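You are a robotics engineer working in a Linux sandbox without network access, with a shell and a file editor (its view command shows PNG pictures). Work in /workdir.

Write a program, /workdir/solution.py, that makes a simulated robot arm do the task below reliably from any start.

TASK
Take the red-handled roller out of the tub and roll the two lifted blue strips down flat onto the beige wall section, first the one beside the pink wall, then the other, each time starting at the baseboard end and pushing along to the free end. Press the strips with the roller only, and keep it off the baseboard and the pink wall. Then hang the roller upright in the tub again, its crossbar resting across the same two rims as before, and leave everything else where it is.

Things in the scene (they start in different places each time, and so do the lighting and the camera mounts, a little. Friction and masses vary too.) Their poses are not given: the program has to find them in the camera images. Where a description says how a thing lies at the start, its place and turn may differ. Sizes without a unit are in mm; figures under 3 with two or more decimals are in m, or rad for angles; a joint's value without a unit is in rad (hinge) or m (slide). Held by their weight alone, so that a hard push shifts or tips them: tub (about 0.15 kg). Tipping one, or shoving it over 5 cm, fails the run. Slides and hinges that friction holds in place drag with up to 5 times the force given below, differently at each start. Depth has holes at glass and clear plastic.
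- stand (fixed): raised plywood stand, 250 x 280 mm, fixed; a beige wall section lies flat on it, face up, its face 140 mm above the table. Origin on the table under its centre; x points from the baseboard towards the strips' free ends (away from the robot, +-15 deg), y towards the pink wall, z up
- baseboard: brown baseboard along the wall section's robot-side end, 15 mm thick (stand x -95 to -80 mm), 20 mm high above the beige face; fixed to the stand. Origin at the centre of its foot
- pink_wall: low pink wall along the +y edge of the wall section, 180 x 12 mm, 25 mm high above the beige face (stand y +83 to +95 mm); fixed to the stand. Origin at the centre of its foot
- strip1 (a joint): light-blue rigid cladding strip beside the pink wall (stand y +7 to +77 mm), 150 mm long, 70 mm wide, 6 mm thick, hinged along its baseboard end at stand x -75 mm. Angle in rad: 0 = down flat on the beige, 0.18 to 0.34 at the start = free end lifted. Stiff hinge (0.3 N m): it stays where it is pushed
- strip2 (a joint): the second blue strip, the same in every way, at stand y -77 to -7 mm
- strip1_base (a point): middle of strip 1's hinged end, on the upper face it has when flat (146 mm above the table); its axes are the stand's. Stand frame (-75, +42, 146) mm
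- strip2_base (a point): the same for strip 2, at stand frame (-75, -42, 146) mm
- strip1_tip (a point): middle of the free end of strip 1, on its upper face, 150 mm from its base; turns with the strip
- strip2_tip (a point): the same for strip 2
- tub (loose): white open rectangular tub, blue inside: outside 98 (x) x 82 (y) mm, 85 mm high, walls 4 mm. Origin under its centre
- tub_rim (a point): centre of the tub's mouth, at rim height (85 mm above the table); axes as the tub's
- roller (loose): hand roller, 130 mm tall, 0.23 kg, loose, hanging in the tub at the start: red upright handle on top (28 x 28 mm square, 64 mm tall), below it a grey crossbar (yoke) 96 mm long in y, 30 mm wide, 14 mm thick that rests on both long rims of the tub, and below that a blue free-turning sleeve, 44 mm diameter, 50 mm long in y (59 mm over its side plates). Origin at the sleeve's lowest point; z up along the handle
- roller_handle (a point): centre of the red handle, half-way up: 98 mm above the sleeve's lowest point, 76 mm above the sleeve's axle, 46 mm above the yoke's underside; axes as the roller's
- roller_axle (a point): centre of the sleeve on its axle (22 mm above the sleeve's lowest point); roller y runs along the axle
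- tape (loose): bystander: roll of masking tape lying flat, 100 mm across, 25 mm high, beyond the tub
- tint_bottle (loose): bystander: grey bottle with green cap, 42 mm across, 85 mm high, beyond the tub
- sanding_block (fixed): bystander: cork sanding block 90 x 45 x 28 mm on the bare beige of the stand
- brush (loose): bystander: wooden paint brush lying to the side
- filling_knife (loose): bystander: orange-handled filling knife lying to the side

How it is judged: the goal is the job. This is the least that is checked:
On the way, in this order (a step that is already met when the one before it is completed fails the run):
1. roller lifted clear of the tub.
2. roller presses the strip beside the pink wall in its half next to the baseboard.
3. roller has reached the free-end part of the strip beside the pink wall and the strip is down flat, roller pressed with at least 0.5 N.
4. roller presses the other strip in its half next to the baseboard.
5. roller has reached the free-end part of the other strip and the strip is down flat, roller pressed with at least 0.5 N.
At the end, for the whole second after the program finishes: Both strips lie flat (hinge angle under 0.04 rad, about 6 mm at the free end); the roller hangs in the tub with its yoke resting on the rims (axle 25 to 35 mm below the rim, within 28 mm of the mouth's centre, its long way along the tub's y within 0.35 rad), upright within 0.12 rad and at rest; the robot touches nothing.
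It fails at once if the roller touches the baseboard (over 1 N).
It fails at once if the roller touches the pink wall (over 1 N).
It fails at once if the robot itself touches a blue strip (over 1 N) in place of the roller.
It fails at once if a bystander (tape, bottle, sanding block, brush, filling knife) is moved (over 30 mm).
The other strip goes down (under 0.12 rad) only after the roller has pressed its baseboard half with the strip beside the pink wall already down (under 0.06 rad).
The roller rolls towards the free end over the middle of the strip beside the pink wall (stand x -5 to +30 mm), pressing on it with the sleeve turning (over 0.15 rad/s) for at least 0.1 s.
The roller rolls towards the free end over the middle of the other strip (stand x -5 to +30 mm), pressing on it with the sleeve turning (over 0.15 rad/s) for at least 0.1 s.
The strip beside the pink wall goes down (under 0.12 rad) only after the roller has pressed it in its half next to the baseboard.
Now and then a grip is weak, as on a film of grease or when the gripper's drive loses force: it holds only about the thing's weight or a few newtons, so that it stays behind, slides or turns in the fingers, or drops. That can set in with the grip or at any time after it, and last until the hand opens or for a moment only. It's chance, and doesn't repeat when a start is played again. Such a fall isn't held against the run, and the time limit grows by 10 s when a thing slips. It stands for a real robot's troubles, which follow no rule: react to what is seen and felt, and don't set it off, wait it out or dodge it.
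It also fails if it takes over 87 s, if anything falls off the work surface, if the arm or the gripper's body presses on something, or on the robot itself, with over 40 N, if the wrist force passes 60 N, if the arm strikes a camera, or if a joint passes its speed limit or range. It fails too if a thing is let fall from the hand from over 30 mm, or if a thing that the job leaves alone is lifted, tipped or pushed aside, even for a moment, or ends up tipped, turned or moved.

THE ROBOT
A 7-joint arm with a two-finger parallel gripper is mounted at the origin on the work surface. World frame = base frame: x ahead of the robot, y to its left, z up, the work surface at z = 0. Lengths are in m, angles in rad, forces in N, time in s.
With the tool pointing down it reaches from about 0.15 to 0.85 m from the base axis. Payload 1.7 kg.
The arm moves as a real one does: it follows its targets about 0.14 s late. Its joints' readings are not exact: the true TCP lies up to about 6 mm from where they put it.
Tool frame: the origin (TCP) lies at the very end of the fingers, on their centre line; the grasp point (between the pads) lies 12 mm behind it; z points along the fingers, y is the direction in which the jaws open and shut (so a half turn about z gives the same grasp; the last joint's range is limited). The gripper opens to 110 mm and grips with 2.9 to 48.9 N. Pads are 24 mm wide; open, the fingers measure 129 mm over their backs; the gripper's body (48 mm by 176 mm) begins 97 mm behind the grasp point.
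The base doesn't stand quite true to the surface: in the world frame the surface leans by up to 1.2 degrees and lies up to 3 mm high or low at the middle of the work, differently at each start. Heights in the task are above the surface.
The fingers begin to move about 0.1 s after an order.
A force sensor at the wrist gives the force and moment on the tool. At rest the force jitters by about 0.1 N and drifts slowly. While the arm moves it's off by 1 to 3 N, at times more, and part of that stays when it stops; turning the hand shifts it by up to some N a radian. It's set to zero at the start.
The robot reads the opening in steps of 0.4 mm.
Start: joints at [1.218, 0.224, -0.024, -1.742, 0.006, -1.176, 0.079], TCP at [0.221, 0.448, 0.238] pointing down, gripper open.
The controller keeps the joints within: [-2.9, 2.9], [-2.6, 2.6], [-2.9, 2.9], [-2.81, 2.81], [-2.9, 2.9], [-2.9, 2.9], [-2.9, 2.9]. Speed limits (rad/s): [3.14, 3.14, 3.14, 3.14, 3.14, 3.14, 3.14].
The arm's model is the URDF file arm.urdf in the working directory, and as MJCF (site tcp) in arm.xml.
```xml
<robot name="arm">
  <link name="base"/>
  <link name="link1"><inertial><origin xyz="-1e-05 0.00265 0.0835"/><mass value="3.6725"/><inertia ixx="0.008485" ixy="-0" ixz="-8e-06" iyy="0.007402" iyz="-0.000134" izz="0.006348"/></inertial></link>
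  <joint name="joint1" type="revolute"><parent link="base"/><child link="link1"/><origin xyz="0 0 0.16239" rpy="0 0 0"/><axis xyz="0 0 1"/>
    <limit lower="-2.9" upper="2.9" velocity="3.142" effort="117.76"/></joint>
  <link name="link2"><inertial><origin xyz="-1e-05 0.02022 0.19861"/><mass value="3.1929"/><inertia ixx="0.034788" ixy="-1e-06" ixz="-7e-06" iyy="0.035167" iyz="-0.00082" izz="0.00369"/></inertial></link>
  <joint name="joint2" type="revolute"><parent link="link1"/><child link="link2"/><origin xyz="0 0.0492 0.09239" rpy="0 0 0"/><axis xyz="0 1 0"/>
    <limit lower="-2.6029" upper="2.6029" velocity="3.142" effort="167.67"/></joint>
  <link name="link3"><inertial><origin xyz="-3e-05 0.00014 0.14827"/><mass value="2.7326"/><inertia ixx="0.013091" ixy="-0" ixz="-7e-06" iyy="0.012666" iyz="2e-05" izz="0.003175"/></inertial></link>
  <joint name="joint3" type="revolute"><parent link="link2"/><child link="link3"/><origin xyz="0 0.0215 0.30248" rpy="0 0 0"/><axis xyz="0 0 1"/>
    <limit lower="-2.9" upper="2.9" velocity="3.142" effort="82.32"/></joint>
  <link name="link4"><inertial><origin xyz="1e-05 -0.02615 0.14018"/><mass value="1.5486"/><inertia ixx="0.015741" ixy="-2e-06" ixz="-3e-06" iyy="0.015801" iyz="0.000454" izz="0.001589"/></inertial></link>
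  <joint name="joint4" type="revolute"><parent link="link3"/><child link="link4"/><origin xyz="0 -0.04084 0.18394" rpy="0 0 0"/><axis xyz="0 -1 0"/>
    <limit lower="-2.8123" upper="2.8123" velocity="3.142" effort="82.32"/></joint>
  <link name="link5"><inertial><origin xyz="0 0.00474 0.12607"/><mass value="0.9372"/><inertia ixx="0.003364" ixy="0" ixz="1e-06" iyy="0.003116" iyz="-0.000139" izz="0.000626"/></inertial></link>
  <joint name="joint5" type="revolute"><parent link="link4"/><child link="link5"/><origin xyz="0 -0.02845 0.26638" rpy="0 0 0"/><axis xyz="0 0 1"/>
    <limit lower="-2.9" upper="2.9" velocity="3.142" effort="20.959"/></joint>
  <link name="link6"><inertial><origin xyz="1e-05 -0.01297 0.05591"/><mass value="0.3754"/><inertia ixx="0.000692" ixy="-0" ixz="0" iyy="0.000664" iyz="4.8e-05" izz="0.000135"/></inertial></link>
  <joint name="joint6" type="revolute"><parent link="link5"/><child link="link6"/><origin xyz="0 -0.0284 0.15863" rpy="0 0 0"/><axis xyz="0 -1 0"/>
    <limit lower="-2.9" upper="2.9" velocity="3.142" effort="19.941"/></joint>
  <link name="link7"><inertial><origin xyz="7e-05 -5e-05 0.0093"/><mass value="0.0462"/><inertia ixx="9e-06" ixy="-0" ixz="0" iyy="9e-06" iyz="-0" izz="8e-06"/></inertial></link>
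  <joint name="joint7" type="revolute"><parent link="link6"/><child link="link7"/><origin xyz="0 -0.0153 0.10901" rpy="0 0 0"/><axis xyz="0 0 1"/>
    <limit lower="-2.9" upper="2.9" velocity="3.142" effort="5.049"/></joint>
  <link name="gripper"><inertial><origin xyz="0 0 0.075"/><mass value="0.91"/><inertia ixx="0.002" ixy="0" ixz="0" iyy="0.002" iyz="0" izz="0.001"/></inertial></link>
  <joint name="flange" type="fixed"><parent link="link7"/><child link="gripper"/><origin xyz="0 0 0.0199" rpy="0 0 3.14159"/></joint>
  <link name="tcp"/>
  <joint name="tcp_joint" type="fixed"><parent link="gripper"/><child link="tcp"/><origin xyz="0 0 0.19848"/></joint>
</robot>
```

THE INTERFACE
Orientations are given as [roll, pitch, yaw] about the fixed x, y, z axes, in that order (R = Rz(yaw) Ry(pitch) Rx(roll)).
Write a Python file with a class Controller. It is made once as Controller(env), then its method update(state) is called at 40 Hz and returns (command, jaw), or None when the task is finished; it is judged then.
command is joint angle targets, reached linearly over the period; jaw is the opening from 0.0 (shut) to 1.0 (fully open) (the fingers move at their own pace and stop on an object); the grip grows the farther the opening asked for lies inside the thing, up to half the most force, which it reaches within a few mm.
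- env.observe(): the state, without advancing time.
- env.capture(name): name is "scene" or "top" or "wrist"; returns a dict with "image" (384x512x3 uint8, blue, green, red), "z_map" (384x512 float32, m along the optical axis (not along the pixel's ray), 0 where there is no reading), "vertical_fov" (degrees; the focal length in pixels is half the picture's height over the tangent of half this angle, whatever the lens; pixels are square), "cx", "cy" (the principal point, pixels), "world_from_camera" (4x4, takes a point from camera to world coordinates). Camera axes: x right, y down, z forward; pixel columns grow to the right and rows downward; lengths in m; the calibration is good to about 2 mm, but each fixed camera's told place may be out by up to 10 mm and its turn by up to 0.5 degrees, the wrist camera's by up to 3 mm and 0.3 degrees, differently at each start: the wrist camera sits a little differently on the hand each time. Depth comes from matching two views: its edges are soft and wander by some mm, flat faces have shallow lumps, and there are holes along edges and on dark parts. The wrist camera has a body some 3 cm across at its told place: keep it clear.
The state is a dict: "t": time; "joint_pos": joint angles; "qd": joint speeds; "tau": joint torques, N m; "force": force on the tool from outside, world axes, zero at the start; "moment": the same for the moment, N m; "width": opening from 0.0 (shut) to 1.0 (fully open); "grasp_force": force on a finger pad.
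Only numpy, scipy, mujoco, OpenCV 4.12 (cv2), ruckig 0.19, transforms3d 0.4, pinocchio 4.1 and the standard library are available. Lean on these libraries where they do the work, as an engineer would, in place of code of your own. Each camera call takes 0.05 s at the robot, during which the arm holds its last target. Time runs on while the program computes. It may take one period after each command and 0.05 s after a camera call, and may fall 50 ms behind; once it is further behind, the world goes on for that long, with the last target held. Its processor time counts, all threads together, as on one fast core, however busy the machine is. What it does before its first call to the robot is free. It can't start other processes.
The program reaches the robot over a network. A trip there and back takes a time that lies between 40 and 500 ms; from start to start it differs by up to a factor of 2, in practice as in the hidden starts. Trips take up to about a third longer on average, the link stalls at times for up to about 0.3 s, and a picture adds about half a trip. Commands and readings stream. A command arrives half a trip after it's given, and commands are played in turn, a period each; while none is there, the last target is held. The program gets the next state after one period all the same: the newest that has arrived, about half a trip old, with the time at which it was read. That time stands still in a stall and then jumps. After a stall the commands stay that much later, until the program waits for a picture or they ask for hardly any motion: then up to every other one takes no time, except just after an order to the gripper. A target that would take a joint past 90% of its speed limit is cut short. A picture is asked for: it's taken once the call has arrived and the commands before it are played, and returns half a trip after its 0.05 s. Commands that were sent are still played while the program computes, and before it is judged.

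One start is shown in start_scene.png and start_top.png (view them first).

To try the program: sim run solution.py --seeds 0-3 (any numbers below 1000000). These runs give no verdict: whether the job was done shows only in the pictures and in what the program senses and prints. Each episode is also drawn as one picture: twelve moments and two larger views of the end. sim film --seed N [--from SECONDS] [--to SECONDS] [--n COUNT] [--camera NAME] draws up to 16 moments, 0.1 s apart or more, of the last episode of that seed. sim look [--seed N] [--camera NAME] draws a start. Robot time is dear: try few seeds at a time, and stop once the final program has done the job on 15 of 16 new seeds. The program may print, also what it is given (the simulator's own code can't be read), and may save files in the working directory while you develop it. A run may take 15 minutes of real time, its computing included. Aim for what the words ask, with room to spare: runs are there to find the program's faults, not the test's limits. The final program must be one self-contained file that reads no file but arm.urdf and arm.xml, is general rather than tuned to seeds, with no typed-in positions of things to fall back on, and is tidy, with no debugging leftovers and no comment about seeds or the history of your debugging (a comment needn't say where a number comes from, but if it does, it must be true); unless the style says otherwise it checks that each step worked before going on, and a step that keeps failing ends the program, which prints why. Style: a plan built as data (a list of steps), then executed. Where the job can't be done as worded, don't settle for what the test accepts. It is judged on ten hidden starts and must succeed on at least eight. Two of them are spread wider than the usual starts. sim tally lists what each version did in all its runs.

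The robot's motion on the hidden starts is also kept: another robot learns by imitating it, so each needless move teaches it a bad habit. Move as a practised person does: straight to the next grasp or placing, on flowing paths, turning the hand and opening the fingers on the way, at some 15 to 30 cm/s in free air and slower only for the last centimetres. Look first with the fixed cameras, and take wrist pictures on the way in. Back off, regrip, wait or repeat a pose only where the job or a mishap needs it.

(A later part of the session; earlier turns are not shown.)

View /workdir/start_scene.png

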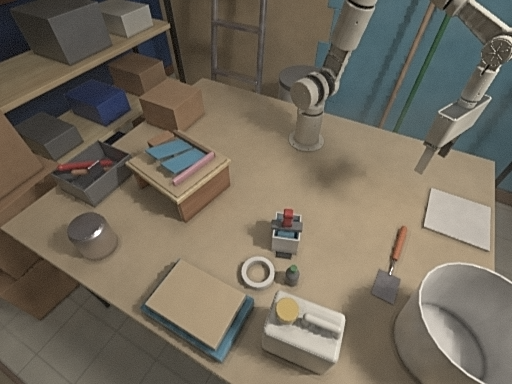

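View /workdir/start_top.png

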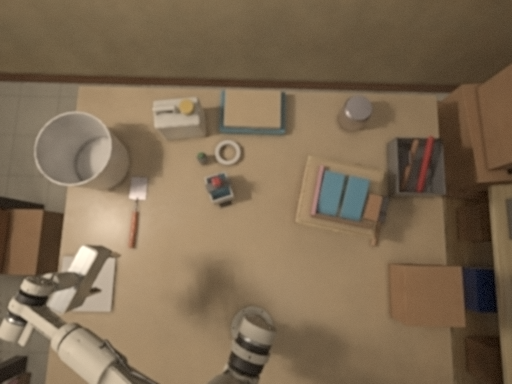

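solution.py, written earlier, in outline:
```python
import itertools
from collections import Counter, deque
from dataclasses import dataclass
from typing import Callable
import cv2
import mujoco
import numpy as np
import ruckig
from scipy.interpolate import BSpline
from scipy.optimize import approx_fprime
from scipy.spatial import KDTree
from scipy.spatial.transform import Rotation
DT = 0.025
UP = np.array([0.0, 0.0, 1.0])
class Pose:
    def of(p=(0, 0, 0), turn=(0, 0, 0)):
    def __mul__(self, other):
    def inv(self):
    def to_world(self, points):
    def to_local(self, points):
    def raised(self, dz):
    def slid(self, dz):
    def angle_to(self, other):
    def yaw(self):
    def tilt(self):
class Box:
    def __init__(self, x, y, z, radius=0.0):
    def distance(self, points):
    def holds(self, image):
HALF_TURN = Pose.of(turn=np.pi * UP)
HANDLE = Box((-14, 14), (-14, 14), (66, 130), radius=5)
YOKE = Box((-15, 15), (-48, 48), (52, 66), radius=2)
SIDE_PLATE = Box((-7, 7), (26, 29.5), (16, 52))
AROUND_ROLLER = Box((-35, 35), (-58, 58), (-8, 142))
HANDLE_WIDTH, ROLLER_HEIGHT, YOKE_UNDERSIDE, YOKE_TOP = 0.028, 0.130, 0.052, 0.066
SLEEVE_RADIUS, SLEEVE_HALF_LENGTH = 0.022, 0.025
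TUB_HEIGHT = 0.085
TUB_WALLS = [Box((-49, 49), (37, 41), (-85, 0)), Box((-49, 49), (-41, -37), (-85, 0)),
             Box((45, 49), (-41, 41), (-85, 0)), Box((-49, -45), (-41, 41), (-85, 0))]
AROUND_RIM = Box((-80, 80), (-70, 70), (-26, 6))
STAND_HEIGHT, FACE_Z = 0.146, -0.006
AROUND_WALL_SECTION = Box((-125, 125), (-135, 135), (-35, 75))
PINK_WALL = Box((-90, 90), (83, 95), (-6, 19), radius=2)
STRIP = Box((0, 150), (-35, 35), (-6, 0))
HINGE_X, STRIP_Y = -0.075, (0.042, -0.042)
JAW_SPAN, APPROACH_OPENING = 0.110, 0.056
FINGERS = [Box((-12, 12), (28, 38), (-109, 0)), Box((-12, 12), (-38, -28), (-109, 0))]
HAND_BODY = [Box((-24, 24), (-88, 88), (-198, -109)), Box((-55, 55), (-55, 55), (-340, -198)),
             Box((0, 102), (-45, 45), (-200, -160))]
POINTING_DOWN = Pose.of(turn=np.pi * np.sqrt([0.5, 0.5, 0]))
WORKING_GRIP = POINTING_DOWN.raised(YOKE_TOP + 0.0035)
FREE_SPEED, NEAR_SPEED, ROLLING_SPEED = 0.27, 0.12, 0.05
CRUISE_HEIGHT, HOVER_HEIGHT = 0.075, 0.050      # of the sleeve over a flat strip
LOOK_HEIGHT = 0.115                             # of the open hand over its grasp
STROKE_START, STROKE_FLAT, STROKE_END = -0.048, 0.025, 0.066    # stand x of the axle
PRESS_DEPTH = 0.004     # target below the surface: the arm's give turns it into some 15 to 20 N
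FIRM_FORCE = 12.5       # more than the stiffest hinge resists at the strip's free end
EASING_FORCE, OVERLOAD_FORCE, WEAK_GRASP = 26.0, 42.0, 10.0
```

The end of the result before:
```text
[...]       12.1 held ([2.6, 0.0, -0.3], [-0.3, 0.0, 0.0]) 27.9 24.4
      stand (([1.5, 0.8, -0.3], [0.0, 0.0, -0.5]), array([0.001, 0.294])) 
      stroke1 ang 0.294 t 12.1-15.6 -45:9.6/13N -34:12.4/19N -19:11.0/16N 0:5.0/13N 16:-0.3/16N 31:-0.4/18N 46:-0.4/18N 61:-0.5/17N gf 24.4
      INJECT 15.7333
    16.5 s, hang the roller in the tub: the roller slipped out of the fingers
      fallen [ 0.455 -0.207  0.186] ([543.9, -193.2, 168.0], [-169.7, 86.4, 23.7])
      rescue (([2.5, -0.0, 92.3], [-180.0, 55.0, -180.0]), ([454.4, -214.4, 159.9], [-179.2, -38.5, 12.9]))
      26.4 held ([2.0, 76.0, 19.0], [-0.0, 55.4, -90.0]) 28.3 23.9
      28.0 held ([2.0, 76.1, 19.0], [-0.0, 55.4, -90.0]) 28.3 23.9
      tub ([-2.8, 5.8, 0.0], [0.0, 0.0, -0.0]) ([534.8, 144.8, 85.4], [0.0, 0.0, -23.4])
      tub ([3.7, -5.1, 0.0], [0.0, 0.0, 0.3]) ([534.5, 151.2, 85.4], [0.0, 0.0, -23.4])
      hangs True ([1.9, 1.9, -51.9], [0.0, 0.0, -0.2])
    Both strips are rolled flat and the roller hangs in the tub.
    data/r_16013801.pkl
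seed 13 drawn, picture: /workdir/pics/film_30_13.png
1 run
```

```bash
cd /workdir; cat > dev/t5.py <<'E'
import pickle,glob,time,sys,types
sys.path.insert(0,'.')
from solution import *
np.set_printoptions(precision=3,suppress=True)
d=pickle.load(open('data/r_15951177.pkl','rb'));sh=d['shots'];A=Arm()
mount=A.tool(sh[0][1]['joint_pos']).inv()*View(sh[0][2]).camera
n,st,c=sh[-1];v=View(c);tool=v.camera*mount.inv();x,y,z=cv2.split(v.local(tool));us=v.valid&~((abs(x)<.018)&(abs(y)>.026)&(z<.004)|(z<-.09))
roller=find_fallen_roller(v,us,np.array([.522,0,.037]))
rb=types.SimpleNamespace(arm=A,q=st['joint_pos']);J=Job(rb);J.overview=View(sh[1][2]);J.tub=Pose.of([.5116,-.3056,.0867],np.radians(-9.3)*UP)
S=thin(v.points[us&v.smooth],15000);S=S[roller_distance(roller.to_local(S))>.006]
room=J.overview.points[J.overview.smooth];room=room[room[:,2]<.3]
cl=lambda t,B,P:[round(b.distance(t.to_local(P)).min(),3) for b in B]
for side,lean,flip in itertools.product(range(4),(55,70,85),(0,1)):
    grip=(Pose.of(.094*UP,side*np.pi/2*UP)*Pose.of(turn=(np.radians(lean),0,0))*POINTING_DOWN*Pose.of(turn=flip*np.pi*UP)).slid(.003);t=roller*grip
    if np.pi-t.tilt<1.2:
        print(side,lean,flip,round(np.pi-t.tilt,2),cl(t,FINGERS,S),cl(t,HAND_BODY,room),A.joints(t,rb.q))
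        for h in(Pose.of(),HALF_TURN):
            p=J.tub.raised(-.052)*h*grip;print('    ',cl(p,HAND_BODY,room),A.effort([t.raised(.2),t,p.raised(.2),p],rb.q),A.joints(p,rb.q))
E
python dev/t5.py
```

```text
2 55 0 1.1 [np.float64(0.016), np.float64(0.017)] [np.float64(-0.004), np.float64(-0.051), np.float64(0.023)] [ 0.584  0.867 -0.024 -1.95  -1.02  -1.239 -0.364]
     [np.float64(0.077), np.float64(0.149), np.float64(0.127)] 5.003863685108641 [-0.028  0.637 -0.024 -1.917 -1.107 -1.121  2.482]
     [np.float64(0.078), np.float64(0.112), np.float64(0.129)] 5.4486738664483765 [-0.825  0.912 -0.024 -1.189  0.717 -1.73  -2.401]
2 55 1 1.1 [np.float64(0.017), np.float64(0.016)] [np.float64(-0.004), np.float64(-0.051), np.float64(-0.02)] [ 0.584  0.867 -0.024 -1.95  -1.02  -1.239  2.778]
     [np.float64(0.077), np.float64(0.149), np.float64(0.123)] 8.952430715999178 [-0.028  0.637 -0.024 -1.917 -1.107 -1.121 -0.659]
     [np.float64(0.078), np.float64(0.112), np.float64(0.059)] 8.079395528478905 [-0.825  0.912 -0.024 -1.189  0.717 -1.73   0.741]
2 70 0 0.84 [np.float64(0.017), np.float64(0.018)] [np.float64(-0.024), np.float64(-0.036), np.float64(-0.016)] [ 0.505  0.719 -0.024 -1.993 -0.926 -1.037 -0.529]
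     [np.float64(0.075), np.float64(0.078), np.float64(0.13)] 5.076628903570021 [ 0.031  0.773 -0.024 -1.918 -1.252 -1.318  2.68 ]
     [np.float64(0.08), np.float64(0.059), np.float64(0.114)] 5.2676773846325515 [-0.872  1.055 -0.024 -1.086  0.863 -1.924 -2.413]
2 70 1 0.84 [np.float64(0.018), np.float64(0.017)] [np.float64(-0.024), np.float64(-0.036), np.float64(-0.015)] [ 0.505  0.719 -0.024 -1.993 -0.926 -1.037  2.613]
     [np.float64(0.075), np.float64(0.078), np.float64(0.074)] 8.345023648196566 [ 0.031  0.773 -0.024 -1.918 -1.252 -1.318 -0.461]
     [np.float64(0.08), np.float64(0.059), np.float64(0.012)] 7.935704950118359 [-0.872  1.055 -0.024 -1.086  0.863 -1.924  0.729]
2 85 0 0.58 [np.float64(0.019), np.float64(0.019)] [np.float64(0.002), np.float64(-0.005), np.float64(-0.02)] [ 0.396  0.604 -0.024 -2.005 -0.75  -0.858 -0.778]
     [np.float64(0.059), np.float64(0.059), np.float64(0.119)] 5.262844461197061 [ 0.056  0.931 -0.024 -1.889 -1.344 -1.534  2.823]
     [np.float64(0.042), np.float64(0.004), np.float64(0.064)] 4.966597173991591 [-0.897  1.195 -0.024 -1.     1.02  -2.101 -2.391]
2 85 1 0.58 [np.float64(0.019), np.float64(0.019)] [np.float64(0.002), np.float64(-0.005), np.float64(0.028)] [ 0.396  0.604 -0.024 -2.005 -0.75  -0.858  2.363]
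     [np.float64(0.059), np.float64(0.059), np.float64(0.029)] 7.747753498083125 [ 0.056  0.931 -0.024 -1.889 -1.344 -1.534 -0.319]
     [np.float64(0.042), np.float64(0.004), np.float64(0.012)] 7.6734756583416 [-0.897  1.195 -0.024 -1.     1.02  -2.101  0.751]
```

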